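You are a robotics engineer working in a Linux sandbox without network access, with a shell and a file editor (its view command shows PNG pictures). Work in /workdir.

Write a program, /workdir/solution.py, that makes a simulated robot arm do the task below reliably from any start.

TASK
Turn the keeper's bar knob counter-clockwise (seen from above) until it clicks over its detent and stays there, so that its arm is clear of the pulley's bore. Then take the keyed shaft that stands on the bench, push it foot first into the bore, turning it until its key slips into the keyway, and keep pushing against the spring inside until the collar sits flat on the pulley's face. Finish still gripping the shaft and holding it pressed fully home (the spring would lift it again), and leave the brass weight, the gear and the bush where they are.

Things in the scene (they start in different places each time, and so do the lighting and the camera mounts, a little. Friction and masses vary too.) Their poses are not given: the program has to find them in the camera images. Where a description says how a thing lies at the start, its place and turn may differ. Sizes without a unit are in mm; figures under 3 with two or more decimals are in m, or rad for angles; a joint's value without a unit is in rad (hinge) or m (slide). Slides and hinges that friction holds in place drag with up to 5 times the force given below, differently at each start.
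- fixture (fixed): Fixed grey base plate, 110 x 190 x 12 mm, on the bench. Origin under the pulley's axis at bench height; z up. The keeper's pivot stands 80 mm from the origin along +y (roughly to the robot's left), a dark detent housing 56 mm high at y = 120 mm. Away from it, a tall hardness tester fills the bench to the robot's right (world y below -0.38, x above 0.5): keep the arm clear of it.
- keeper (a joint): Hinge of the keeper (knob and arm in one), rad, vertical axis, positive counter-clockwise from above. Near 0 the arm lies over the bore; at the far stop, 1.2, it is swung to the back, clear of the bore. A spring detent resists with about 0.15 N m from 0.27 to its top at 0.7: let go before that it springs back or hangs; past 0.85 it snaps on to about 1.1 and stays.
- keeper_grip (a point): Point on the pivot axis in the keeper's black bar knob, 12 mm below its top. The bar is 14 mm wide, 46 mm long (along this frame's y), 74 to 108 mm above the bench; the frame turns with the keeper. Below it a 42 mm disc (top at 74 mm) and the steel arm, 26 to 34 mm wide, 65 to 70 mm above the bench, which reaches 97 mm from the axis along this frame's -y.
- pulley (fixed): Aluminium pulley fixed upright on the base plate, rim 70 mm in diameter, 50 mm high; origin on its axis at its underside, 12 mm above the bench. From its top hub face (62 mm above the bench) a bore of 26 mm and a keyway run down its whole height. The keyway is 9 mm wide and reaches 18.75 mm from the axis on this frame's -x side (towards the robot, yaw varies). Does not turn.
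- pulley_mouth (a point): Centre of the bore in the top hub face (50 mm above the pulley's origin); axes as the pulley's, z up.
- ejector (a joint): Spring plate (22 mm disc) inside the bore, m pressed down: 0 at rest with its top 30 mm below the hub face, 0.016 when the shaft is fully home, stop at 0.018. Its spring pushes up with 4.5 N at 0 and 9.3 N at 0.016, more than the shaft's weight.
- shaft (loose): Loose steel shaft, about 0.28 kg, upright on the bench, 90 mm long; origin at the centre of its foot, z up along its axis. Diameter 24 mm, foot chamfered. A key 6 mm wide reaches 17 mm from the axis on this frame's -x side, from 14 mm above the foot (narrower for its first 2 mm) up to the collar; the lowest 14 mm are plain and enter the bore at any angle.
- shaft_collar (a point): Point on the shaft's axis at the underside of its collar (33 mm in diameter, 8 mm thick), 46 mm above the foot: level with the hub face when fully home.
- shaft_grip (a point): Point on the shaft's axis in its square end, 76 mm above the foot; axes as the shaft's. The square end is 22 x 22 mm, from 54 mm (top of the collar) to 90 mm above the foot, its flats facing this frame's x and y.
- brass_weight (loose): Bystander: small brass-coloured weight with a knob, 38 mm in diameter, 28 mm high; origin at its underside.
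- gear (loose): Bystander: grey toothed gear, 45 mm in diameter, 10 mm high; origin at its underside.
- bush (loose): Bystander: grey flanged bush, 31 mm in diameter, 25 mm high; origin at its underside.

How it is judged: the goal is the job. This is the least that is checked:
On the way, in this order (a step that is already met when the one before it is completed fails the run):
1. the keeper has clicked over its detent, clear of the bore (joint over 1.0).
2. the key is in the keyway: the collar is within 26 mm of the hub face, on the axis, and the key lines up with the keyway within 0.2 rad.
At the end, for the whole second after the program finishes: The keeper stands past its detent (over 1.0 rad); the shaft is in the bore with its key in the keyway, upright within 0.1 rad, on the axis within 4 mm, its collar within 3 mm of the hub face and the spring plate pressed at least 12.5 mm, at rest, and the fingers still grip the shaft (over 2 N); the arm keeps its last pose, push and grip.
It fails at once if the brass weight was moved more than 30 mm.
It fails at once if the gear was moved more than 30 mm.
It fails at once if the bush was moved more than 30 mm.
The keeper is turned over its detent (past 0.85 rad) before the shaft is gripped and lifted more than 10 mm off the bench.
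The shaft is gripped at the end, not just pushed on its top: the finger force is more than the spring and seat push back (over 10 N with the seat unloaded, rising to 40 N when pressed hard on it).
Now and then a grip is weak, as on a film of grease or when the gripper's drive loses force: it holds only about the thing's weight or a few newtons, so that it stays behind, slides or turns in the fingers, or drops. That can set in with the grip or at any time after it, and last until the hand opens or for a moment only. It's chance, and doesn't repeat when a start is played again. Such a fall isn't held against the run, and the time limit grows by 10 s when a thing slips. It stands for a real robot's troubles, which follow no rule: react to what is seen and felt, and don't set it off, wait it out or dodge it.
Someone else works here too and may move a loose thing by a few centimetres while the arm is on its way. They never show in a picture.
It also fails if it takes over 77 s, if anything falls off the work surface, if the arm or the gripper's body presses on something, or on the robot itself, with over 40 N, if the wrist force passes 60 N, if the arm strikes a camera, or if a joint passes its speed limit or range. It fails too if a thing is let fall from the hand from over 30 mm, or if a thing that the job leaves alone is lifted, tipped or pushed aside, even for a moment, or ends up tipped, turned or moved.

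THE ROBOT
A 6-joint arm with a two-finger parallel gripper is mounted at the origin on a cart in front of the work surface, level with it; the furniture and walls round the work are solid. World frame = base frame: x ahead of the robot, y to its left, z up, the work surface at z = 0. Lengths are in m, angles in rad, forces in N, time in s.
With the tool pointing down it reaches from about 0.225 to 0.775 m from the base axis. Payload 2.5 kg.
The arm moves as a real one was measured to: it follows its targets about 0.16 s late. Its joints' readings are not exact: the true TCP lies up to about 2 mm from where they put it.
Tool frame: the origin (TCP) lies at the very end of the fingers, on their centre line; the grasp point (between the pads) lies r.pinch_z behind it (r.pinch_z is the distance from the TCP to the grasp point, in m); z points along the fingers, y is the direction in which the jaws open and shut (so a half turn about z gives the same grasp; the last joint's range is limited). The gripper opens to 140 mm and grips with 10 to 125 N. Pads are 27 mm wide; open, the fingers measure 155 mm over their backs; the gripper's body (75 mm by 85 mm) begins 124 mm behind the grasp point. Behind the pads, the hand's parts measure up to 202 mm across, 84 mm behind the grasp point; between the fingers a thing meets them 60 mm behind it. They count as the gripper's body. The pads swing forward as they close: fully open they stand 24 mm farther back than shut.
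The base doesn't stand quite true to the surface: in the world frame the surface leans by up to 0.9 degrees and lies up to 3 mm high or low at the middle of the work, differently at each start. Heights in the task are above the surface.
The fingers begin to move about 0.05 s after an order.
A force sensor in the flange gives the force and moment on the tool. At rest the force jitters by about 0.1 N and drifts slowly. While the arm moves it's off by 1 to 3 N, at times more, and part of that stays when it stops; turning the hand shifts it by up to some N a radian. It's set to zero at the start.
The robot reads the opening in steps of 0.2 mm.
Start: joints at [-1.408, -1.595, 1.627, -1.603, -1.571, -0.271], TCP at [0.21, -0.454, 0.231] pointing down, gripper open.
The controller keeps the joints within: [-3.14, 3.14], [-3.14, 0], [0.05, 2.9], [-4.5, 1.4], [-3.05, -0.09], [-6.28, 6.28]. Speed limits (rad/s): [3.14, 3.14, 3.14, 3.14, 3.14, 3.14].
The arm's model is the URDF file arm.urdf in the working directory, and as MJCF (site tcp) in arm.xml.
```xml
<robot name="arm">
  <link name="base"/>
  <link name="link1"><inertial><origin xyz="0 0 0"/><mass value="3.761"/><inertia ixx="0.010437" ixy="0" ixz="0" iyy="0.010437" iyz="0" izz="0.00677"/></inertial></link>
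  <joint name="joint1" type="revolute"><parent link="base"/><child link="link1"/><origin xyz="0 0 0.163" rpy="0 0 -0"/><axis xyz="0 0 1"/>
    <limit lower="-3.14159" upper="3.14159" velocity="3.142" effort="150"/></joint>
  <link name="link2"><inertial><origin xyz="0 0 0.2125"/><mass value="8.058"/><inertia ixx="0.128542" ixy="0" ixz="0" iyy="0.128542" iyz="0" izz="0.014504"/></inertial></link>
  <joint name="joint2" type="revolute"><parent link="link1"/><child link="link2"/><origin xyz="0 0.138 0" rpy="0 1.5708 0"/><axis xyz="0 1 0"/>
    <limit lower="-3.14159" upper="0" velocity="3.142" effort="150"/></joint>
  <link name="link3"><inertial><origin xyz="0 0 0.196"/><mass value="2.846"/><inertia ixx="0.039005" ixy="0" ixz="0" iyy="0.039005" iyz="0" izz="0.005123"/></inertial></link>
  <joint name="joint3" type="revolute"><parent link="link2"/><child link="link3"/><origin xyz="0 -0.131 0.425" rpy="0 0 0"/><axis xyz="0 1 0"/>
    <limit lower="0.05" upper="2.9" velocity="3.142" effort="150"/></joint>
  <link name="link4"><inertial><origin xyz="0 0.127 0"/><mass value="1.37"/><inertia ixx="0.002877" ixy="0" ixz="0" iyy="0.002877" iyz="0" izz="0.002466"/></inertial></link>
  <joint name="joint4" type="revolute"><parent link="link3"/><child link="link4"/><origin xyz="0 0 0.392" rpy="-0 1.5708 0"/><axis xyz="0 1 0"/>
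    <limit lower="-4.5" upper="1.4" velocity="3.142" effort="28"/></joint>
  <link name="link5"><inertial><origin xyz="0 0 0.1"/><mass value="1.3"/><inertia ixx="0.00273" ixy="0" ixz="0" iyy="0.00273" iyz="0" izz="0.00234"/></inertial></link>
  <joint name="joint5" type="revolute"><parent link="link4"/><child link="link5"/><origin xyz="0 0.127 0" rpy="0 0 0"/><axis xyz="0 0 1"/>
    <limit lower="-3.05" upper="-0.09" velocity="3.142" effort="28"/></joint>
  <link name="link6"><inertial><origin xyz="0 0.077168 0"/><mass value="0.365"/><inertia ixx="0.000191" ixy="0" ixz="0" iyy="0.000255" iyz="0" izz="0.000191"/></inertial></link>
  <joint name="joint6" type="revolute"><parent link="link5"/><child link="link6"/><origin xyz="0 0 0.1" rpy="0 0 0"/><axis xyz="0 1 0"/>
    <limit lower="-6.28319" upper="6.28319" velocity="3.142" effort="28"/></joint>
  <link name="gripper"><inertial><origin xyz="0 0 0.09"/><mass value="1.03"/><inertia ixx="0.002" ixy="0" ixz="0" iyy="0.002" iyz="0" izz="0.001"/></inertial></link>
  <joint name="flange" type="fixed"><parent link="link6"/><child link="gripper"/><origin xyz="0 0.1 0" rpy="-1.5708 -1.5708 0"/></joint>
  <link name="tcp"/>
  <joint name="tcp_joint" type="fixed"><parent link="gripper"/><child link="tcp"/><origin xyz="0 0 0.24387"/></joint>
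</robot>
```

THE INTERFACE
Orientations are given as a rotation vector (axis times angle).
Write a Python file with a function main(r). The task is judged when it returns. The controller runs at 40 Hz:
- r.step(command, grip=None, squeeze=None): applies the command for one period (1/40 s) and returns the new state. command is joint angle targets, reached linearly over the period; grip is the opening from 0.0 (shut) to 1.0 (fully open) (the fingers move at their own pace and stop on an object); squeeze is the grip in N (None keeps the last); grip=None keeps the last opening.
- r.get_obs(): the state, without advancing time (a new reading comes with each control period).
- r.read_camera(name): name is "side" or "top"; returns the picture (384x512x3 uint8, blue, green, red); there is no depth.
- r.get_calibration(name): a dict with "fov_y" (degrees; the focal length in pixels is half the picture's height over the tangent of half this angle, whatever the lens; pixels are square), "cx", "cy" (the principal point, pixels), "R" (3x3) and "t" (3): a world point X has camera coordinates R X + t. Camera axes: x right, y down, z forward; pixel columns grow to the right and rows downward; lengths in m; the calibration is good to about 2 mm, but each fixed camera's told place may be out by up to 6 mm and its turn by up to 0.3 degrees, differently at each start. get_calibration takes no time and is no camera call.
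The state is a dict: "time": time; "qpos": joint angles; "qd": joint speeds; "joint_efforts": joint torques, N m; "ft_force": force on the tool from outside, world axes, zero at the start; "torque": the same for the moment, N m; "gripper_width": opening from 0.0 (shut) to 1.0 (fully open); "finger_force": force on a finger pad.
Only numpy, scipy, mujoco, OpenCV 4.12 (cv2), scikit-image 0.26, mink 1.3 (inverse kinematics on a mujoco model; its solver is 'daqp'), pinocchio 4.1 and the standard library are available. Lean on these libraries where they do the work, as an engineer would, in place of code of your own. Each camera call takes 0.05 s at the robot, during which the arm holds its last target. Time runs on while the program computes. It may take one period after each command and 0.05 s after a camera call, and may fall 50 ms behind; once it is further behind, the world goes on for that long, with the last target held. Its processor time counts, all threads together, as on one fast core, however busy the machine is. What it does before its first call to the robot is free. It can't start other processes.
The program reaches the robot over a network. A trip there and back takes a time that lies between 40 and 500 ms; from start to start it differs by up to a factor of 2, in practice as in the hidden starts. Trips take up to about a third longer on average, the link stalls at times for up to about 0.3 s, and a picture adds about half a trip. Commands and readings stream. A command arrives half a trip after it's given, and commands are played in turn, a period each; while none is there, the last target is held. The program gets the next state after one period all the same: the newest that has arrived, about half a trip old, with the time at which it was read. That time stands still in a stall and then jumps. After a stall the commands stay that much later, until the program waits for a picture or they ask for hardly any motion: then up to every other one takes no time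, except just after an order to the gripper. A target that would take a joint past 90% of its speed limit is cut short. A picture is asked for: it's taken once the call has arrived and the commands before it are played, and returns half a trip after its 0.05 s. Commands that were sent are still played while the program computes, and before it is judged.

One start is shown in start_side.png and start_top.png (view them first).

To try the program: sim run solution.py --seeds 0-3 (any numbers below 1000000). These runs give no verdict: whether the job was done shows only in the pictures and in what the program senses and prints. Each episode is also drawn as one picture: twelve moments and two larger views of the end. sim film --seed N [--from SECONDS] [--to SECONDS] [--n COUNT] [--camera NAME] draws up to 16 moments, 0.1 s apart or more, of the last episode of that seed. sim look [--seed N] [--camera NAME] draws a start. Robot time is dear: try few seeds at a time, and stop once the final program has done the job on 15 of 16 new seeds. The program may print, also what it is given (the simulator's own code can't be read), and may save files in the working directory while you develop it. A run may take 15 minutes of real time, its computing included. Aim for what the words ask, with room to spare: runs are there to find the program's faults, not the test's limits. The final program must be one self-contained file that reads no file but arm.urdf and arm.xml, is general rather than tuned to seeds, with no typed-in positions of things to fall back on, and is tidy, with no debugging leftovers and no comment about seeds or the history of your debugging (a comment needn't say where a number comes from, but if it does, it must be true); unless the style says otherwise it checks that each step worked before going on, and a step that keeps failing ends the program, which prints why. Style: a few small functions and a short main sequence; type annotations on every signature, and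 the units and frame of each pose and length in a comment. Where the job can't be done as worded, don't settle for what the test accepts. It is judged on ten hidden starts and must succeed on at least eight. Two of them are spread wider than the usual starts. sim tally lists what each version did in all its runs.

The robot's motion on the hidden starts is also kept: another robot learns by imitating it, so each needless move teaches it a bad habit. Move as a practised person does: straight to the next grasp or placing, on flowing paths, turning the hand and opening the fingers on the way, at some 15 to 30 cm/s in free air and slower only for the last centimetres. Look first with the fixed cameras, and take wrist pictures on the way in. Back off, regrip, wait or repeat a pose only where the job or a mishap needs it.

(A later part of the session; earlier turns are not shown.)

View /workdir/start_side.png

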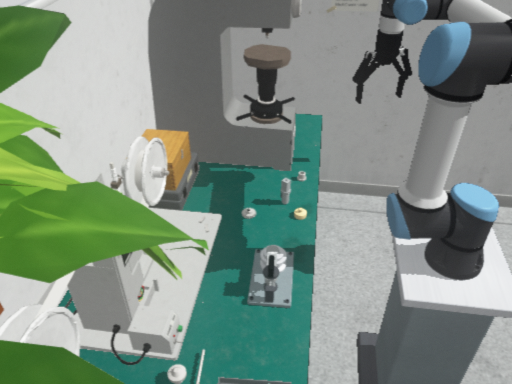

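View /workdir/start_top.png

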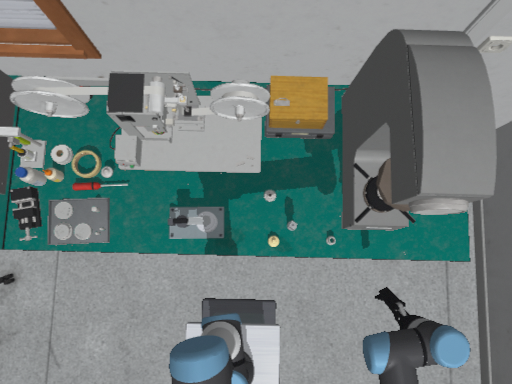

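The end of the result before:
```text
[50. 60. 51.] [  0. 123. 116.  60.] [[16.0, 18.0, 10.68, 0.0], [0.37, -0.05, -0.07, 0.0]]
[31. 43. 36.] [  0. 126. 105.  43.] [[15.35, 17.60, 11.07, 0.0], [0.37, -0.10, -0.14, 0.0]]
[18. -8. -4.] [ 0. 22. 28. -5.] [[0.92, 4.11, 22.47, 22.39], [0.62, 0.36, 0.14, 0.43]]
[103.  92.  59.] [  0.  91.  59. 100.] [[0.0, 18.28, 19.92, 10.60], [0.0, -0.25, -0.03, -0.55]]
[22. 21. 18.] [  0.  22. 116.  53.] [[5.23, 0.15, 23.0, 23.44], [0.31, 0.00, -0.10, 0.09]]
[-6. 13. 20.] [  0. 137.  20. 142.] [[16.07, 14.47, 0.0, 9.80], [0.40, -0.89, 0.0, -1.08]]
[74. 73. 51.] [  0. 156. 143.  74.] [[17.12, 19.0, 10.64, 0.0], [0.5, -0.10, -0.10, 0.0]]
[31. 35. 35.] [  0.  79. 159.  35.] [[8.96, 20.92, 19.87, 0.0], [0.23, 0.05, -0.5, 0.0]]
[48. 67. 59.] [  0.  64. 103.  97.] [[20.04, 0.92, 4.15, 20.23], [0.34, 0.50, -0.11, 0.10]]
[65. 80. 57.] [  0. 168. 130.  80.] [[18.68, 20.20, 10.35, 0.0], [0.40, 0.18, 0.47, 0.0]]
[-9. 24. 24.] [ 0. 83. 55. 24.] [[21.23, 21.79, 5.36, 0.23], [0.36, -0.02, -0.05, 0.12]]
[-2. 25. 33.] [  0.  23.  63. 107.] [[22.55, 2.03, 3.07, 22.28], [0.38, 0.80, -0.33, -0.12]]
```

```bash
cd /workdir/dev; cat > arm_.py <<'E'
import mujoco, pickle, time
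from scipy.spatial.transform import Rotation
DT=.025
class Arm:
    def __init__(self,r):
        self.r=r;self.m=mujoco.MjModel.from_xml_path('arm.xml');self.d=mujoco.MjData(self.m)
        self.obs=r.get_obs();self.q=np.array(self.obs['qpos']);self.target=self.fk(self.q);self.log=[];self.tag=''
    def fk(self,q):
        self.d.qpos[:]=q;mujoco.mj_kinematics(self.m,self.d)
        return np.r_[self.d.site_xpos[0],self._yaw(q)]
    def _yaw(self,q):
        R=self.d.site_xmat[0].reshape(3,3);a=np.arctan2(R[1,0],R[0,0]);n=q[0]-q[5]
        return a+2*np.pi*np.round((n-a+1)/(2*np.pi))
    def step(self,p,grip=None,squeeze=None):
        c,s=np.cos(p[3]),np.sin(p[3]);Rt=np.array([[c,s,0],[s,-c,0],[0,0,-1]]);J=np.zeros((6,6))
        for _ in range(3):
            self.d.qpos[:]=self.q;mujoco.mj_kinematics(self.m,self.d);mujoco.mj_comPos(self.m,self.d)
            mujoco.mj_jacSite(self.m,self.d,J[:3],J[3:],0)
            e=np.r_[p[:3]-self.d.site_xpos[0],Rotation.from_matrix(Rt@self.d.site_xmat[0].reshape(3,3).T).as_rotvec()]
            self.q=self.q+np.linalg.solve(J,e)
        self.target=np.array(p,float);o=self.obs=self.r.step(self.q,grip=None if grip is None else grip/.14,squeeze=squeeze)
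        self.log.append(np.r_[o['time'],self.target,self.fk(o['qpos']),o['ft_force'],o['torque'],o['gripper_width']*.14,o['finger_force']])
    def move(self,p,T,**k):
        a=self.target.copy();n=int(T/DT)
        for i in range(1,n+1):
            u=i/n;self.step(a+(p-a)*u**3*(10-15*u+6*u*u),**k)
    def wait(self,T,**k):self.move(self.target,T,**k)
def main(r):
    A=Arm(r);print(A.target,A.q)
    V=[View(r.read_camera(n),r.get_calibration(n)) for n in('top','side')]
    s,x=spot_fixture(V[0]);a,c,P=fit_fixture(V[0],np.r_[x,0]);s2,x=spot_fixture(V[1],[a[2]]);b,c2,P2=fit_fixture(V[1],np.r_[x,a[3]])
    xy=a[:2]+(b-a)[:2]*[.5,.3];piv=xy+turn(a[2])@[0,.08];y=a[2]+a[3]+np.pi/2;y+=np.pi*np.round((A.target[3]-y-.5)/np.pi);print(a,b,piv,y)
    A.move(np.r_[piv,.14,y],3,grip=.05);A.move(np.r_[piv,.085,y],.8);A.wait(.6)
    A.wait(1.5,grip=0,squeeze=10)
    n=np.array([np.sin(y),-np.cos(y)])
    for k in range(3):
        f=A.obs['ft_force'][:2]@n; p=A.target.copy();p[:2]+=n*np.sign(f)*.0015;A.move(p,.5);A.wait(.6)
    A.move(A.target+[0,0,0,1.1-a[3]],3);A.wait(1)
    for k in range(3):
        y=A.target[3];n=np.array([np.sin(y),-np.cos(y)])
        f=A.obs['ft_force'][:2]@n; p=A.target.copy();p[:2]+=n*np.sign(f)*.0015;A.move(p,.5);A.wait(.6)
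    A.wait(.8,grip=.05);A.move(A.target+[0,0,.06,0],.7)
    A.move(np.r_[.5,-.2,.13,A.target[3]],2);A.wait(.3)
    pics={n:(r.read_camera(n),r.get_calibration(n)) for n in('top','side')}
    pickle.dump((np.array(A.log),pics,a,b),open(f'/workdir/dev/log_{time.time_ns()}.pkl','wb'))
E
cat vis.py arm_.py > exp.py; cd ..; sim run dev/exp.py --seeds 0-0;sim run dev/exp.py --seeds 9-9; ls pics dev; python -c "import matplotlib"
```

```text
seed 0: ran (22.7 s, 0.42 s of it while the program computed)
  peaks (forces smoothed over 0.04 s; joint_speed as a share of its limit): {'wrist_N': 42.12, 'joint_speed': 0.45}
  printed:
    [ 0.21016781 -0.4536926   0.23119272 -1.13698433] [-1.408296 -1.5945    1.6272   -1.6035   -1.5708   -0.271308]
    [ 0.55525281  0.03533114 -0.29617421  0.04729579] [ 0.54809377  0.04262045 -0.29026083  0.04541277] [0.57502234 0.11403474] -1.8196747397664388
seed 0 drawn, picture: /workdir/pics/film_14_0.png
1 run
seed 9: ran (22.67 s, 0.4 s of it while the program computed)
  peaks (forces smoothed over 0.04 s; joint_speed as a share of its limit): {'wrist_N': 39.45, 'joint_speed': 0.32}; upsets: ['shaft was moved 22 mm at 19.8 s']
  printed:
    [ 0.21016781 -0.4536926   0.23119272 -1.13699633] [-1.408296 -1.5945    1.6272   -1.6035   -1.5708   -0.271296]
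    [ 0.58931083 -0.04037279  0.16561764  0.07352465] [ 0.58321437 -0.02440563  0.17444951  0.08838334] [0.57307368 0.0433227 ] -1.3316540364313882
seed 9 drawn, picture: /workdir/pics/film_15_9.png
1 run
dev:
X.pkl
arm_.py
common.py
exp.py
grab.py
log_1799213745931947670.pkl
log_1799213764941981177.pkl
rect.py
t1.py
t2.py
t3.py
t4.py
vis.py

pics:
film_14_0.png
film_15_9.png
look_1.png
Traceback (most recent call last):
  File "<string>", line 1, in <module>
    import matplotlib
ModuleNotFoundError: No module named 'matplotlib'
```

```bash
cd /workdir/dev; python -c "
import pickle,glob,numpy as np
np.set_printoptions(precision=2,suppress=True,linewidth=200,threshold=100000)
for f in sorted(glob.glob('log_*')):
  L=pickle.load(open(f,'rb'))[0];p0=L[170,1:5]
  for l in L[140:640:5]:
    y=l[8];n=np.array([np.sin(y),-np.cos(y)]);t=np.array([np.cos(y),np.sin(y)]);B=np.array([n,t])
    print('%.2f'%l[0],'cmd %5.1f %5.1f %5.1f %.2f'%(*(B@(l[1:3]-p0[:2])*1e3),l[3]*1e3,l[4]-p0[3]),'| %5.2f %5.2f %5.1f %.2f'%(*(B@(l[5:7]-p0[:2])*1e3),l[7]*1e3,l[8]-p0[3]),'| F %5.1f %5.1f %5.1f'%(*B@l[9:11],l[11]),'Tz %.3f w %.1f ff %.1f'%(l[14],l[15]*1e3,l[16]))
  print()
"
```

View /workdir/pics/film_15_9.png

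```text
4.34 cmd   0.0  -0.0  97.4 0.00 | -0.19 -0.04 129.3 0.00 | F  -4.4   1.8   0.2 Tz -0.003 w 50.1 ff 0.0
4.47 cmd   0.0   0.0  87.7 0.00 | -0.18 -0.04 115.9 0.00 | F  -4.6   0.8  -0.1 Tz 0.004 w 50.1 ff 0.0
4.59 cmd   0.0   0.0  85.0 0.00 | -0.06 -0.01 101.4 -0.00 | F  -5.1   1.2  -0.6 Tz 0.005 w 50.1 ff 0.0
4.71 cmd   0.0   0.0  85.0 0.00 |  0.08  0.03  91.3 -0.00 | F  -4.9   1.7   0.3 Tz 0.013 w 50.1 ff 0.0
4.85 cmd   0.0   0.0  85.0 0.00 |  0.09  0.03  86.2 -0.00 | F  -5.0   1.8  -0.3 Tz -0.010 w 50.1 ff 0.0
4.97 cmd   0.0   0.0  85.0 0.00 |  0.03  0.01  85.2 -0.00 | F  -4.7   1.4  -0.4 Tz 0.008 w 50.1 ff 0.0
5.09 cmd   0.0   0.0  85.0 0.00 |  0.01  0.00  85.1 -0.00 | F  -4.7   1.2   0.0 Tz 0.005 w 50.1 ff 0.0
5.21 cmd   0.0   0.0  85.0 0.00 |  0.00  0.00  85.0 -0.00 | F  -4.7   1.4  -0.0 Tz -0.012 w 50.1 ff 0.0
5.35 cmd   0.0   0.0  85.0 0.00 |  0.00  0.00  85.0 -0.00 | F  -4.7   1.0   0.7 Tz -0.000 w 50.1 ff 0.0
5.47 cmd   0.0   0.0  85.0 0.00 |  0.00  0.00  85.0 -0.00 | F  -4.6   1.5   0.1 Tz -0.003 w 27.6 ff 0.0
5.60 cmd   0.0   0.0  85.0 0.00 | -0.26 -0.01  85.1 -0.00 | F  -7.0   1.3  -0.7 Tz 0.012 w 13.4 ff 13.8
5.72 cmd   0.0   0.0  85.0 0.00 | -0.26 -0.01  85.1 -0.00 | F  -7.0   0.9  -0.4 Tz 0.036 w 13.4 ff 13.8
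5.84 cmd   0.0   0.0  85.0 0.00 | -0.26 -0.01  85.1 -0.00 | F  -7.5   1.0  -0.5 Tz 0.013 w 13.4 ff 13.8
5.97 cmd   0.0   0.0  85.0 0.00 | -0.26 -0.01  85.1 -0.00 | F  -7.0   1.1  -0.4 Tz 0.031 w 13.4 ff 13.8
6.10 cmd   0.0   0.0  85.0 0.00 | -0.26 -0.01  85.1 -0.00 | F  -7.0   0.6  -0.3 Tz 0.011 w 13.4 ff 13.8
6.21 cmd   0.0   0.0  85.0 0.00 | -0.26 -0.01  85.1 -0.00 | F  -7.0   0.9  -0.7 Tz 0.033 w 13.4 ff 13.8
6.34 cmd   0.0   0.0  85.0 0.00 | -0.26 -0.01  85.1 -0.00 | F  -7.3   0.9  -0.7 Tz 0.016 w 13.4 ff 13.8
6.47 cmd   0.0   0.0  85.0 0.00 | -0.26 -0.01  85.1 -0.00 | F  -6.8   0.4  -0.2 Tz 0.015 w 13.4 ff 13.8
6.60 cmd   0.0   0.0  85.0 0.00 | -0.26 -0.01  85.1 -0.00 | F  -7.2   0.9  -0.4 Tz 0.021 w 13.4 ff 13.8
6.72 cmd  -0.0  -0.0  85.0 0.00 | -0.26 -0.01  85.1 -0.00 | F  -6.8   1.1  -0.6 Tz 0.023 w 13.4 ff 13.8
6.84 cmd  -0.2  -0.0  85.0 0.00 | -0.26 -0.01  85.1 -0.00 | F  -6.9   0.7  -0.6 Tz 0.032 w 13.4 ff 13.8
6.97 cmd  -0.9  -0.0  85.0 0.00 | -0.27 -0.01  85.1 -0.00 | F  -6.6   1.1  -0.5 Tz 0.012 w 13.4 ff 13.8
7.10 cmd  -1.4  -0.0  85.0 0.00 | -0.39  0.03  85.1 -0.00 | F  -4.5   1.0   1.3 Tz 0.017 w 13.4 ff 14.0
7.22 cmd  -1.5   0.0  85.0 0.00 | -0.58  0.03  85.1 0.00 | F  -0.4   2.0   4.3 Tz 0.015 w 13.4 ff 14.4
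7.34 cmd  -1.5   0.0  85.0 0.00 | -0.71  0.02  85.1 0.00 | F   2.4   2.8   6.2 Tz 0.004 w 13.4 ff 14.6
7.47 cmd  -1.5   0.0  85.0 0.00 | -0.76  0.01  85.1 0.00 | F   3.4   3.2   6.8 Tz -0.003 w 13.4 ff 14.7
7.60 cmd  -1.5   0.0  85.0 0.00 | -0.77  0.01  85.1 0.00 | F   3.8   3.0   7.0 Tz -0.000 w 13.4 ff 14.7
7.72 cmd  -1.5   0.0  85.0 0.00 | -0.77  0.01  85.1 0.00 | F   3.9   3.1   7.0 Tz 0.011 w 13.4 ff 14.7
7.85 cmd  -1.5   0.0  85.0 0.00 | -0.77  0.01  85.1 0.00 | F   3.8   3.0   6.7 Tz 0.008 w 13.4 ff 14.7
7.97 cmd  -1.0   0.0  85.0 0.00 | -0.77  0.01  85.1 0.00 | F   3.9   3.0   6.8 Tz 0.010 w 13.4 ff 14.7
8.10 cmd  -0.4   0.0  85.0 0.00 | -0.73 -0.00  85.1 0.00 | F   2.7   2.2   6.6 Tz 0.005 w 13.4 ff 14.6
8.22 cmd  -0.0   0.0  85.0 0.00 | -0.56 -0.04  85.1 0.00 | F  -0.3   2.2   4.4 Tz -0.001 w 13.4 ff 14.3
8.34 cmd   0.0   0.0  85.0 0.00 | -0.39 -0.03  85.1 0.00 | F  -3.9   1.4   1.9 Tz 0.005 w 13.4 ff 14.0
8.47 cmd   0.0   0.0  85.0 0.00 | -0.29 -0.01  85.1 -0.00 | F  -6.7   1.1   0.2 Tz -0.001 w 13.4 ff 13.8
8.60 cmd   0.0   0.0  85.0 0.00 | -0.27 -0.01  85.1 -0.00 | F  -7.1   0.9  -0.1 Tz 0.002 w 13.4 ff 13.8
8.72 cmd   0.0   0.0  85.0 0.00 | -0.26 -0.01  85.1 -0.00 | F  -7.4   0.8  -0.4 Tz -0.009 w 13.4 ff 13.8
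8.84 cmd   0.0   0.0  85.0 0.00 | -0.26 -0.01  85.1 -0.00 | F  -7.4   0.9  -0.2 Tz -0.022 w 13.4 ff 13.8
8.97 cmd  -0.2  -0.0  85.0 0.00 | -0.26 -0.01  85.1 -0.00 | F  -7.5   1.2  -0.4 Tz -0.008 w 13.4 ff 13.8
9.10 cmd  -0.7  -0.0  85.0 0.00 | -0.26 -0.01  85.1 -0.00 | F  -7.1   0.6  -0.2 Tz 0.009 w 13.4 ff 13.8
9.22 cmd  -1.3  -0.0  85.0 0.00 | -0.36  0.02  85.1 -0.00 | F  -5.5   1.6   0.9 Tz -0.000 w 13.4 ff 13.9
9.35 cmd  -1.5   0.0  85.0 0.00 | -0.55  0.04  85.1 0.00 | F  -1.9   2.0   3.8 Tz -0.005 w 13.4 ff 14.3
9.45 cmd  -1.5   0.0  85.0 0.00 | -0.68  0.02  85.1 0.00 | F   1.6   2.5   5.8 Tz -0.001 w 13.4 ff 14.5
9.59 cmd  -1.5   0.0  85.0 0.00 | -0.75  0.01  85.1 0.00 | F   3.3   2.9   7.0 Tz 0.004 w 13.4 ff 14.7
9.72 cmd  -1.5   0.0  85.0 0.00 | -0.77  0.01  85.1 0.00 | F   3.8   3.1   7.1 Tz 0.010 w 13.4 ff 14.7
9.85 cmd  -1.5   0.0  85.0 0.00 | -0.77  0.01  85.1 0.00 | F   3.5   3.0   7.4 Tz -0.007 w 13.4 ff 14.7
9.97 cmd  -1.5   0.0  85.0 0.00 | -0.77  0.01  85.1 0.00 | F   3.9   3.1   7.2 Tz 0.007 w 13.4 ff 14.7
10.10 cmd  -1.5   0.0  85.0 0.00 | -0.77  0.01  85.1 0.00 | F   3.8   3.4   7.2 Tz -0.009 w 13.4 ff 14.7
10.22 cmd  -1.5   0.0  85.0 0.01 | -0.77  0.01  85.1 0.00 | F   3.8   3.3   7.2 Tz -0.015 w 13.4 ff 14.7
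10.34 cmd  -1.5   0.0  85.0 0.02 | -0.77  0.01  85.1 0.00 | F   3.8   3.2   7.2 Tz -0.044 w 13.4 ff 14.7
10.47 cmd  -1.5   0.0  85.0 0.05 | -0.76  0.02  85.1 0.01 | F   3.9   2.9   7.4 Tz -0.043 w 13.4 ff 14.7
10.58 cmd  -1.5   0.0  85.0 0.08 | -0.73  0.03  85.0 0.02 | F   4.5   2.8   7.6 Tz -0.041 w 13.4 ff 14.7
10.70 cmd  -1.5   0.1  85.0 0.13 | -0.69  0.04  85.0 0.04 | F   4.7   2.6   8.3 Tz -0.052 w 13.4 ff 14.8
10.84 cmd  -1.5   0.1  85.0 0.18 | -0.61  0.06  85.0 0.08 | F   6.5   2.5   8.4 Tz -0.056 w 13.4 ff 14.8
10.97 cmd  -1.5   0.2  85.0 0.25 | -0.51  0.08  85.0 0.12 | F   7.8   2.5   9.2 Tz -0.067 w 13.4 ff 14.9
11.09 cmd  -1.5   0.3  85.0 0.32 | -0.40  0.10  85.0 0.17 | F   9.9   1.9  10.0 Tz -0.063 w 13.4 ff 15.1
11.21 cmd  -1.5   0.3  85.0 0.40 | -0.27  0.11  85.0 0.23 | F  12.0   0.2  10.7 Tz -0.078 w 13.4 ff 15.2
11.32 cmd  -1.4   0.4  85.0 0.48 | -0.17  0.17  85.0 0.29 | F  14.0   0.5  11.4 Tz -0.185 w 13.4 ff 15.7
11.47 cmd  -1.4   0.6  85.0 0.56 |  0.02  0.20  85.0 0.38 | F  16.5  -1.3  12.4 Tz -0.216 w 13.4 ff 16.3
11.59 cmd  -1.3   0.7  85.0 0.64 |  0.23  0.19  85.0 0.46 | F  18.9  -3.5  15.4 Tz -0.192 w 13.4 ff 16.5
11.72 cmd  -1.3   0.8  85.0 0.72 |  0.44  0.15  85.0 0.54 | F  21.3  -4.9  17.0 Tz -0.161 w 13.4 ff 16.7
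11.85 cmd  -1.2   0.9  85.0 0.79 |  0.66  0.12  85.0 0.63 | F  24.2  -7.1  18.0 Tz -0.138 w 13.4 ff 16.7
11.97 cmd  -1.1   1.0  85.0 0.86 |  0.86  0.07  85.0 0.70 | F  25.9  -9.2  18.6 Tz -0.115 w 13.4 ff 16.8
12.10 cmd  -1.1   1.1  85.0 0.91 |  1.04 -0.01  85.0 0.78 | F  27.4 -12.3  19.8 Tz -0.084 w 13.4 ff 17.1
12.22 cmd  -1.0   1.1  85.0 0.96 |  1.20 -0.08  85.0 0.84 | F  28.4 -15.2  21.3 Tz -0.047 w 13.4 ff 17.4
12.35 cmd  -0.9   1.2  85.0 1.00 |  1.32 -0.15  85.0 0.90 | F  28.8 -17.1  21.9 Tz -0.033 w 13.4 ff 17.7
12.47 cmd  -0.9   1.2  85.0 1.02 |  1.43 -0.22  85.0 0.95 | F  29.6 -19.1  23.0 Tz -0.039 w 13.4 ff 17.9
12.59 cmd  -0.8   1.3  85.0 1.04 |  1.51 -0.27  84.9 0.99 | F  29.8 -20.9  22.8 Tz -0.017 w 13.4 ff 18.1
12.72 cmd  -0.8   1.3  85.0 1.05 |  1.56 -0.32  84.9 1.02 | F  30.2 -21.7  22.8 Tz -0.010 w 13.4 ff 18.2
12.82 cmd  -0.8   1.3  85.0 1.05 |  1.60 -0.35  84.9 1.03 | F  29.9 -22.0  23.3 Tz -0.008 w 13.4 ff 18.2
12.96 cmd  -0.8   1.3  85.0 1.05 |  1.60 -0.37  84.9 1.05 | F  30.1 -22.1  23.7 Tz -0.030 w 13.4 ff 18.1
13.09 cmd  -0.7   1.3  85.0 1.05 |  1.61 -0.37  84.9 1.05 | F  29.9 -22.7  23.5 Tz -0.033 w 13.4 ff 18.1
13.21 cmd  -0.7   1.3  85.0 1.05 |  1.61 -0.37  85.0 1.05 | F  30.0 -22.5  23.6 Tz -0.039 w 13.4 ff 18.1
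13.34 cmd  -0.7   1.3  85.0 1.05 |  1.61 -0.37  85.0 1.05 | F  30.0 -22.8  23.6 Tz -0.030 w 13.4 ff 18.1
13.47 cmd  -0.7   1.3  85.0 1.05 |  1.61 -0.37  84.9 1.05 | F  29.9 -22.7  23.3 Tz -0.045 w 13.4 ff 18.1
13.59 cmd  -0.7   1.3  85.0 1.05 |  1.61 -0.37  84.9 1.05 | F  30.1 -22.7  23.5 Tz -0.033 w 13.4 ff 18.1
13.72 cmd  -0.7   1.3  85.0 1.05 |  1.61 -0.37  85.0 1.05 | F  30.3 -22.8  23.5 Tz -0.049 w 13.4 ff 18.1
13.85 cmd  -0.7   1.3  85.0 1.05 |  1.61 -0.37  84.9 1.05 | F  30.1 -22.6  23.5 Tz -0.037 w 13.4 ff 18.1
13.97 cmd  -0.7   1.3  85.0 1.05 |  1.61 -0.37  84.9 1.05 | F  30.4 -22.6  23.6 Tz -0.027 w 13.4 ff 18.1
14.10 cmd  -0.4   1.3  85.0 1.05 |  1.62 -0.38  84.9 1.05 | F  30.2 -22.9  23.9 Tz -0.042 w 13.4 ff 18.1
14.22 cmd   0.3   1.3  85.0 1.05 |  1.63 -0.37  84.9 1.05 | F  30.0 -22.6  23.5 Tz -0.041 w 13.4 ff 18.0
14.34 cmd   0.7   1.3  85.0 1.05 |  1.74 -0.39  85.0 1.05 | F  27.7 -22.3  21.9 Tz -0.042 w 13.4 ff 17.6
14.47 cmd   0.8   1.3  85.0 1.05 |  1.92 -0.40  85.0 1.05 | F  23.4 -21.1  19.5 Tz -0.022 w 13.4 ff 16.8
14.60 cmd   0.8   1.3  85.0 1.05 |  2.04 -0.42  85.0 1.05 | F  20.6 -20.9  18.2 Tz -0.019 w 13.4 ff 16.3
14.72 cmd   0.8   1.3  85.0 1.05 |  2.06 -0.42  85.0 1.05 | F  20.4 -20.6  17.7 Tz -0.014 w 13.4 ff 16.1
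14.84 cmd   0.8   1.3  85.0 1.05 |  2.07 -0.42  85.0 1.05 | F  20.4 -20.4  17.6 Tz -0.004 w 13.4 ff 16.1
14.97 cmd   0.8   1.3  85.0 1.05 |  2.08 -0.42  85.0 1.05 | F  20.1 -20.5  17.6 Tz -0.008 w 13.4 ff 16.1
15.09 cmd   0.8   1.3  85.0 1.05 |  2.08 -0.42  85.0 1.05 | F  20.2 -20.6  17.8 Tz -0.011 w 13.4 ff 16.1
15.22 cmd   1.4   1.3  85.0 1.05 |  2.07 -0.42  85.0 1.05 | F  20.1 -20.7  18.0 Tz -0.015 w 13.4 ff 16.1
15.35 cmd   2.0   1.3  85.0 1.05 |  2.12 -0.43  85.0 1.05 | F  19.3 -20.1  17.2 Tz -0.014 w 13.4 ff 15.9
15.47 cmd   2.3   1.3  85.0 1.05 |  2.28 -0.44  85.0 1.05 | F  15.8 -19.6  14.6 Tz 0.007 w 13.4 ff 15.4
15.59 cmd   2.3   1.3  85.0 1.05 |  2.43 -0.44  85.0 1.05 | F  12.5 -19.0  13.1 Tz -0.015 w 13.4 ff 15.0
15.71 cmd   2.3   1.3  85.0 1.05 |  2.51 -0.46  85.0 1.05 | F   9.9 -18.5  12.1 Tz -0.005 w 13.4 ff 14.9
15.85 cmd   2.3   1.3  85.0 1.05 |  2.53 -0.46  85.0 1.05 | F   9.6 -18.5  11.9 Tz -0.001 w 13.4 ff 14.9
15.97 cmd   2.3   1.3  85.0 1.05 |  2.53 -0.46  85.0 1.05 | F   9.6 -18.7  11.8 Tz 0.026 w 13.4 ff 14.9
16.09 cmd   2.3   1.3  85.0 1.05 |  2.54 -0.46  85.0 1.05 | F   9.8 -18.3  11.9 Tz 0.002 w 13.4 ff 14.9
16.23 cmd   2.5   1.3  85.0 1.05 |  2.54 -0.46  85.0 1.05 | F   9.6 -18.3  11.5 Tz 0.009 w 13.4 ff 14.9
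16.34 cmd   3.1   1.3  85.0 1.05 |  2.54 -0.46  85.0 1.05 | F   9.5 -18.2  11.4 Tz -0.012 w 13.4 ff 14.9
16.40 cmd   3.7   1.3  85.0 1.05 |  2.57 -0.46  85.0 1.05 | F   9.2 -18.3  11.1 Tz 0.013 w 13.4 ff 14.9
16.60 cmd   3.8   1.3  85.0 1.05 |  2.79 -0.48  85.0 1.05 | F   3.7 -17.1   8.5 Tz 0.021 w 13.4 ff 14.7
16.71 cmd   3.8   1.3  85.0 1.05 |  2.91 -0.49  85.0 1.05 | F   0.7 -16.7   7.0 Tz 0.023 w 13.4 ff 14.6

4.27 cmd   0.0   0.0  97.4 0.00 | -0.19  0.08 127.8 0.00 | F   0.2   0.9   0.4 Tz -0.016 w 50.1 ff 0.0
4.40 cmd   0.0   0.0  87.7 0.00 | -0.16  0.06 112.9 0.00 | F   0.9   0.1  -0.1 Tz 0.026 w 50.1 ff 0.0
4.52 cmd   0.0   0.0  85.0 0.00 | -0.04  0.02  99.7 -0.00 | F   0.5   0.3  -0.1 Tz -0.014 w 50.1 ff 0.0
4.64 cmd   0.0   0.0  85.0 0.00 |  0.10 -0.03  89.9 -0.00 | F   0.1   0.6  -0.6 Tz -0.008 w 50.1 ff 0.0
4.78 cmd   0.0   0.0  85.0 0.00 |  0.09 -0.03  85.9 -0.00 | F   0.2   0.7   0.0 Tz 0.004 w 50.1 ff 0.0
4.89 cmd   0.0   0.0  85.0 0.00 |  0.03 -0.01  85.2 -0.00 | F   0.4   0.1   0.5 Tz 0.011 w 50.1 ff 0.0
5.01 cmd   0.0   0.0  85.0 0.00 |  0.01 -0.00  85.0 -0.00 | F   0.6   0.4   0.4 Tz -0.002 w 50.1 ff 0.0
5.15 cmd   0.0   0.0  85.0 0.00 |  0.00 -0.00  85.0 0.00 | F   0.7   0.4   0.4 Tz 0.006 w 50.1 ff 0.0
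5.27 cmd   0.0   0.0  85.0 0.00 |  0.00  0.00  85.0 0.00 | F   0.5   0.2   0.3 Tz 0.016 w 50.1 ff 0.0
5.39 cmd   0.0   0.0  85.0 0.00 |  0.00  0.00  85.0 -0.00 | F   0.1   0.6   0.2 Tz -0.015 w 25.5 ff 0.0
5.53 cmd   0.0   0.0  85.0 0.00 |  1.52  0.00  85.1 -0.00 | F  19.5  -1.1  14.9 Tz -0.135 w 17.2 ff 9.5
5.64 cmd   0.0   0.0  85.0 0.00 |  1.56  0.00  85.1 -0.00 | F  19.2  -1.6  14.5 Tz -0.161 w 17.0 ff 9.5
5.77 cmd   0.0   0.0  85.0 0.00 |  1.56  0.00  85.1 -0.00 | F  19.1  -1.3  15.0 Tz -0.119 w 17.0 ff 9.5
5.90 cmd   0.0   0.0  85.0 0.00 |  1.57 -0.00  85.1 -0.00 | F  19.3  -1.8  14.3 Tz -0.149 w 17.0 ff 9.5
6.03 cmd   0.0   0.0  85.0 0.00 |  1.57 -0.00  85.1 -0.00 | F  19.4  -1.2  14.6 Tz -0.132 w 17.0 ff 9.6
6.15 cmd   0.0   0.0  85.0 0.00 |  1.57  0.00  85.1 -0.00 | F  19.5  -1.3  14.9 Tz -0.158 w 17.0 ff 9.6
6.28 cmd   0.0   0.0  85.0 0.00 |  1.57 -0.00  85.1 -0.00 | F  19.4  -1.3  14.4 Tz -0.148 w 17.0 ff 9.6
6.40 cmd   0.0   0.0  85.0 0.00 |  1.57 -0.00  85.1 -0.00 | F  19.2  -1.4  14.5 Tz -0.154 w 17.0 ff 9.6
6.53 cmd   0.0   0.0  85.0 0.00 |  1.56  0.00  85.1 -0.00 | F  19.6  -1.1  14.6 Tz -0.150 w 17.0 ff 9.6
6.65 cmd   0.0   0.0  85.0 0.00 |  1.57 -0.00  85.1 -0.00 | F  19.7  -1.6  14.5 Tz -0.159 w 17.0 ff 9.6
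6.77 cmd   0.2   0.0  85.0 0.00 |  1.57 -0.00  85.1 -0.00 | F  19.3  -1.3  14.9 Tz -0.141 w 17.0 ff 9.6
6.90 cmd   0.9   0.0  85.0 0.00 |  1.60  0.02  85.1 -0.00 | F  19.3  -1.3  14.8 Tz -0.138 w 17.0 ff 9.5
7.02 cmd   1.4   0.0  85.0 0.00 |  1.85  0.07  85.1 -0.00 | F  19.4  -0.9  14.7 Tz -0.133 w 16.4 ff 9.6
7.14 cmd   1.5   0.0  85.0 0.00 |  2.39  0.07  85.1 -0.00 | F  19.5  -1.0  14.9 Tz -0.130 w 15.3 ff 9.6
7.27 cmd   1.5   0.0  85.0 0.00 |  2.85  0.07  85.1 -0.00 | F  19.5  -0.8  14.3 Tz -0.129 w 14.6 ff 9.6
7.40 cmd   1.5   0.0  85.0 0.00 |  3.02  0.07  85.1 -0.00 | F  19.4  -1.1  14.6 Tz -0.131 w 14.2 ff 9.6
7.52 cmd   1.5   0.0  85.0 0.00 |  3.05  0.08  85.1 -0.00 | F  19.4  -0.7  14.7 Tz -0.138 w 14.0 ff 9.6
7.64 cmd   1.5   0.0  85.0 0.00 |  3.06  0.08  85.1 -0.00 | F  19.3  -0.9  14.6 Tz -0.133 w 14.0 ff 9.6
7.78 cmd   1.5   0.0  85.0 0.00 |  3.06  0.08  85.1 -0.00 | F  19.4  -0.8  14.6 Tz -0.150 w 14.0 ff 9.6
7.90 cmd   2.0   0.0  85.0 0.00 |  3.06  0.08  85.1 -0.00 | F  19.2  -1.1  14.7 Tz -0.151 w 14.0 ff 9.6
8.02 cmd   2.6   0.0  85.0 0.00 |  3.14  0.08  85.1 -0.00 | F  19.4  -1.0  14.5 Tz -0.143 w 13.8 ff 9.6
8.15 cmd   3.0   0.0  85.0 0.00 |  3.38  0.07  85.1 -0.00 | F  16.1  -0.8  12.4 Tz -0.122 w 13.6 ff 9.7
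8.28 cmd   3.0   0.0  85.0 0.00 |  3.58  0.06  85.1 -0.00 | F  12.1  -0.4   9.5 Tz -0.101 w 13.6 ff 9.7
8.39 cmd   3.0   0.0  85.0 0.00 |  3.67  0.07  85.1 -0.00 | F  10.4  -0.2   8.3 Tz -0.101 w 13.6 ff 9.7
8.53 cmd   3.0   0.0  85.0 0.00 |  3.70  0.07  85.1 -0.00 | F  10.2  -0.0   8.2 Tz -0.078 w 13.6 ff 9.7
8.64 cmd   3.0   0.0  85.0 0.00 |  3.70  0.07  85.2 -0.00 | F   9.6  -0.2   8.3 Tz -0.081 w 13.6 ff 9.7
8.78 cmd   3.0   0.0  85.0 0.00 |  3.70  0.06  85.1 -0.00 | F   9.6  -0.1   8.2 Tz -0.086 w 13.6 ff 9.7
8.89 cmd   3.2   0.0  85.0 0.00 |  3.70  0.06  85.1 -0.00 | F   9.9  -0.2   8.2 Tz -0.092 w 13.6 ff 9.7
9.03 cmd   3.7   0.0  85.0 0.00 |  3.71  0.07  85.2 -0.00 | F   9.7  -0.3   7.8 Tz -0.084 w 13.6 ff 9.7
9.14 cmd   4.3   0.0  85.0 0.00 |  3.79  0.06  85.2 -0.00 | F   8.1  -0.2   7.1 Tz -0.070 w 13.6 ff 9.7
9.28 cmd   4.5   0.0  85.0 0.00 |  4.01  0.06  85.2 -0.00 | F   3.4   0.1   3.8 Tz -0.047 w 13.6 ff 9.7
9.40 cmd   4.5   0.0  85.0 0.00 |  4.17  0.05  85.2 -0.00 | F  -0.1   0.7   1.5 Tz -0.023 w 13.6 ff 9.8
9.53 cmd   4.5   0.0  85.0 0.00 |  4.22  0.05  85.2 -0.00 | F  -1.1   0.9   0.9 Tz -0.037 w 13.6 ff 9.9
9.65 cmd   4.5   0.0  85.0 0.00 |  4.23  0.05  85.2 -0.00 | F  -1.6   0.8   0.4 Tz -0.042 w 13.6 ff 9.9
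9.77 cmd   4.5   0.0  85.0 0.00 |  4.24  0.05  85.2 -0.00 | F  -1.5   0.8   0.9 Tz -0.022 w 13.6 ff 9.9
9.90 cmd   4.5  -0.0  85.0 0.00 |  4.24  0.05  85.2 0.00 | F  -1.7   0.7   1.1 Tz -0.026 w 13.6 ff 9.9
10.02 cmd   4.5   0.0  85.0 0.00 |  4.24  0.05  85.2 -0.00 | F  -1.5   0.8   0.6 Tz -0.031 w 13.6 ff 9.9
10.15 cmd   4.5  -0.0  85.0 0.01 |  4.24  0.05  85.2 0.00 | F  -1.1   1.1   0.5 Tz -0.028 w 13.6 ff 9.9
10.28 cmd   4.5  -0.0  85.0 0.02 |  4.25  0.04  85.2 0.00 | F  -1.6   0.7   1.0 Tz -0.024 w 13.6 ff 9.9
10.40 cmd   4.5  -0.0  85.0 0.05 |  4.27  0.01  85.2 0.01 | F  -1.3   0.7   0.9 Tz -0.042 w 13.6 ff 9.9
10.52 cmd   4.5  -0.1  85.0 0.08 |  4.32 -0.05  85.2 0.02 | F  -0.5   0.8   1.4 Tz -0.034 w 13.6 ff 10.0
10.63 cmd   4.5  -0.2  85.0 0.13 |  4.39 -0.14  85.2 0.04 | F   0.4   0.5   2.0 Tz -0.053 w 13.6 ff 10.0
10.78 cmd   4.5  -0.4  85.0 0.18 |  4.51 -0.30  85.2 0.08 | F   2.4   0.3   3.7 Tz -0.050 w 13.6 ff 10.0
10.88 cmd   4.5  -0.5  85.0 0.24 |  4.63 -0.47  85.2 0.12 | F   3.5  -0.1   4.6 Tz -0.060 w 13.6 ff 10.0
11.03 cmd   4.4  -0.8  85.0 0.31 |  4.81 -0.76  85.2 0.18 | F   5.8  -1.1   5.9 Tz -0.087 w 13.6 ff 10.1
11.14 cmd   4.4  -1.0  85.0 0.39 |  4.95 -1.00  85.2 0.24 | F   8.0  -2.0   7.9 Tz -0.135 w 13.6 ff 10.3
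11.28 cmd   4.3  -1.4  85.0 0.47 |  5.08 -1.32  85.2 0.31 | F   9.5  -2.9   9.3 Tz -0.232 w 13.6 ff 11.1
11.40 cmd   4.2  -1.7  85.0 0.55 |  5.26 -1.69  85.2 0.38 | F  12.6  -3.7  11.0 Tz -0.255 w 13.6 ff 11.0
11.51 cmd   4.1  -2.0  85.0 0.62 |  5.40 -2.04  85.2 0.45 | F  14.9  -5.3  12.6 Tz -0.225 w 13.6 ff 11.0
11.65 cmd   3.9  -2.3  85.0 0.70 |  5.57 -2.53  85.1 0.54 | F  18.3  -8.2  13.6 Tz -0.212 w 13.6 ff 11.0
11.77 cmd   3.7  -2.6  85.0 0.77 |  5.69 -2.92  85.1 0.61 | F  19.0 -10.0  14.9 Tz -0.194 w 13.6 ff 10.9
11.89 cmd   3.5  -2.9  85.0 0.84 |  5.76 -3.34  85.1 0.69 | F  20.9 -11.6  16.3 Tz -0.173 w 13.6 ff 11.1
12.03 cmd   3.2  -3.1  85.0 0.89 |  5.79 -3.76  85.1 0.77 | F  22.3 -14.2  17.9 Tz -0.164 w 13.6 ff 11.9
12.12 cmd   3.1  -3.3  85.0 0.94 |  5.80 -4.03  85.1 0.81 | F  22.0 -17.0  17.6 Tz -0.149 w 13.6 ff 12.3
12.28 cmd   2.9  -3.5  85.0 0.97 |  5.78 -4.45  85.1 0.88 | F  23.7 -18.2  18.9 Tz -0.129 w 13.6 ff 12.8
12.39 cmd   2.8  -3.6  85.0 1.00 |  5.78 -4.60  85.1 0.91 | F  23.2 -19.2  19.1 Tz -0.148 w 13.6 ff 12.8
12.53 cmd   2.6  -3.7  85.0 1.02 |  5.75 -4.80  85.1 0.95 | F  24.5 -20.6  18.9 Tz -0.133 w 13.6 ff 13.1
12.65 cmd   2.5  -3.7  85.0 1.02 |  5.72 -4.97  85.1 0.98 | F  24.3 -21.7  19.4 Tz -0.119 w 13.6 ff 13.2
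12.78 cmd   2.4  -3.8  85.0 1.03 |  5.70 -5.10  85.1 1.00 | F  24.9 -22.3  19.6 Tz -0.121 w 13.6 ff 13.3
12.89 cmd   2.4  -3.8  85.0 1.03 |  5.66 -5.05  85.0 1.01 | F  24.0 -20.5  17.0 Tz -0.142 w 13.6 ff 13.0
13.03 cmd   2.3  -3.8  85.0 1.03 |  5.66 -5.08  85.0 1.02 | F  24.0 -20.7  17.2 Tz -0.154 w 13.6 ff 13.0
13.15 cmd   2.3  -3.8  85.0 1.03 |  5.65 -5.08  85.0 1.02 | F  24.0 -20.9  17.0 Tz -0.159 w 13.6 ff 13.0
13.28 cmd   2.3  -3.8  85.0 1.03 |  5.66 -5.09  85.0 1.02 | F  23.8 -20.8  16.7 Tz -0.160 w 13.6 ff 13.0
13.40 cmd   2.3  -3.8  85.0 1.03 |  5.65 -5.09  85.0 1.02 | F  24.2 -20.9  16.8 Tz -0.155 w 13.6 ff 13.0
13.53 cmd   2.3  -3.8  85.0 1.03 |  5.65 -5.09  85.0 1.02 | F  24.2 -20.7  16.9 Tz -0.159 w 13.6 ff 13.0
13.64 cmd   2.3  -3.8  85.0 1.03 |  5.65 -5.09  85.0 1.02 | F  24.2 -20.9  17.2 Tz -0.152 w 13.6 ff 13.0
13.78 cmd   2.3  -3.8  85.0 1.03 |  5.65 -5.08  85.0 1.02 | F  24.0 -20.9  17.1 Tz -0.151 w 13.6 ff 13.0
13.89 cmd   2.3  -3.8  85.0 1.03 |  5.66 -5.09  85.0 1.02 | F  24.4 -20.8  16.9 Tz -0.138 w 13.6 ff 13.0
14.02 cmd   2.7  -3.8  85.0 1.03 |  5.66 -5.09  85.0 1.02 | F  24.0 -20.9  17.1 Tz -0.152 w 13.6 ff 13.0
14.14 cmd   3.4  -3.8  85.0 1.03 |  5.68 -5.09  85.0 1.02 | F  23.7 -20.9  17.0 Tz -0.150 w 13.6 ff 12.8
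14.27 cmd   3.8  -3.8  85.0 1.03 |  5.81 -5.10  85.0 1.02 | F  21.5 -20.7  16.2 Tz -0.149 w 13.6 ff 11.8
14.40 cmd   3.8  -3.8  85.0 1.03 |  6.01 -4.98  84.9 1.03 | F  18.3 -16.3  11.5 Tz -0.115 w 13.6 ff 10.1
14.53 cmd   3.8  -3.8  85.0 1.03 |  6.11 -4.92  84.9 1.03 | F  16.8 -16.1  11.4 Tz -0.107 w 13.6 ff 9.9
14.64 cmd   3.8  -3.8  85.0 1.03 |  6.13 -4.93  84.9 1.03 | F  16.1 -16.0  11.8 Tz -0.120 w 13.6 ff 9.9
14.78 cmd   3.8  -3.8  85.0 1.03 |  6.13 -4.93  84.9 1.03 | F  15.7 -15.9  11.5 Tz -0.114 w 13.6 ff 9.9
14.90 cmd   3.8  -3.8  85.0 1.03 |  6.13 -4.94  84.9 1.03 | F  16.2 -15.7  11.5 Tz -0.125 w 13.6 ff 9.9
15.03 cmd   3.9  -3.8  85.0 1.03 |  6.13 -4.94  84.9 1.03 | F  16.2 -15.8  11.1 Tz -0.124 w 13.6 ff 9.9
15.14 cmd   4.4  -3.8  85.0 1.03 |  6.13 -4.94  84.9 1.03 | F  15.8 -15.9  11.3 Tz -0.119 w 13.6 ff 9.9
15.28 cmd   5.1  -3.8  85.0 1.03 |  6.20 -4.93  84.9 1.03 | F  14.8 -15.8  11.2 Tz -0.087 w 13.6 ff 9.8
15.40 cmd   5.3  -3.8  85.0 1.03 |  6.35 -4.94  84.9 1.03 | F  11.9 -15.4  10.5 Tz -0.103 w 13.6 ff 9.8
15.52 cmd   5.3  -3.8  85.0 1.03 |  6.48 -4.95  84.9 1.03 | F   9.3 -15.0   9.6 Tz -0.080 w 13.6 ff 9.8
15.65 cmd   5.3  -3.8  85.0 1.03 |  6.54 -4.96  84.9 1.03 | F   8.6 -14.8   9.6 Tz -0.076 w 13.6 ff 9.8
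15.77 cmd   5.3  -3.8  85.0 1.03 |  6.55 -4.96  84.9 1.03 | F   8.4 -14.3   9.4 Tz -0.074 w 13.6 ff 9.8
15.90 cmd   5.3  -3.8  85.0 1.03 |  6.55 -4.96  84.9 1.03 | F   8.0 -14.2   9.2 Tz -0.079 w 13.6 ff 9.8
16.02 cmd   5.3  -3.8  85.0 1.03 |  6.55 -4.96  84.9 1.03 | F   7.9 -14.3   9.7 Tz -0.074 w 13.6 ff 9.8
16.14 cmd   5.6  -3.8  85.0 1.03 |  6.55 -4.96  84.9 1.03 | F   8.1 -14.4   9.5 Tz -0.079 w 13.6 ff 9.8
16.27 cmd   6.2  -3.8  85.0 1.03 |  6.57 -4.96  84.9 1.03 | F   7.9 -14.3   9.7 Tz -0.071 w 13.6 ff 9.8
16.39 cmd   6.7  -3.8  85.0 1.03 |  6.66 -4.96  84.9 1.03 | F   6.1 -13.9   9.0 Tz -0.061 w 13.6 ff 9.9
16.52 cmd   6.8  -3.8  85.0 1.03 |  6.82 -4.98  84.9 1.03 | F   3.3 -13.6   8.7 Tz -0.039 w 13.6 ff 10.0
16.65 cmd   6.8  -3.8  85.0 1.03 |  6.94 -4.98  84.9 1.03 | F   1.1 -12.9   7.3 Tz -0.037 w 13.6 ff 10.2
```

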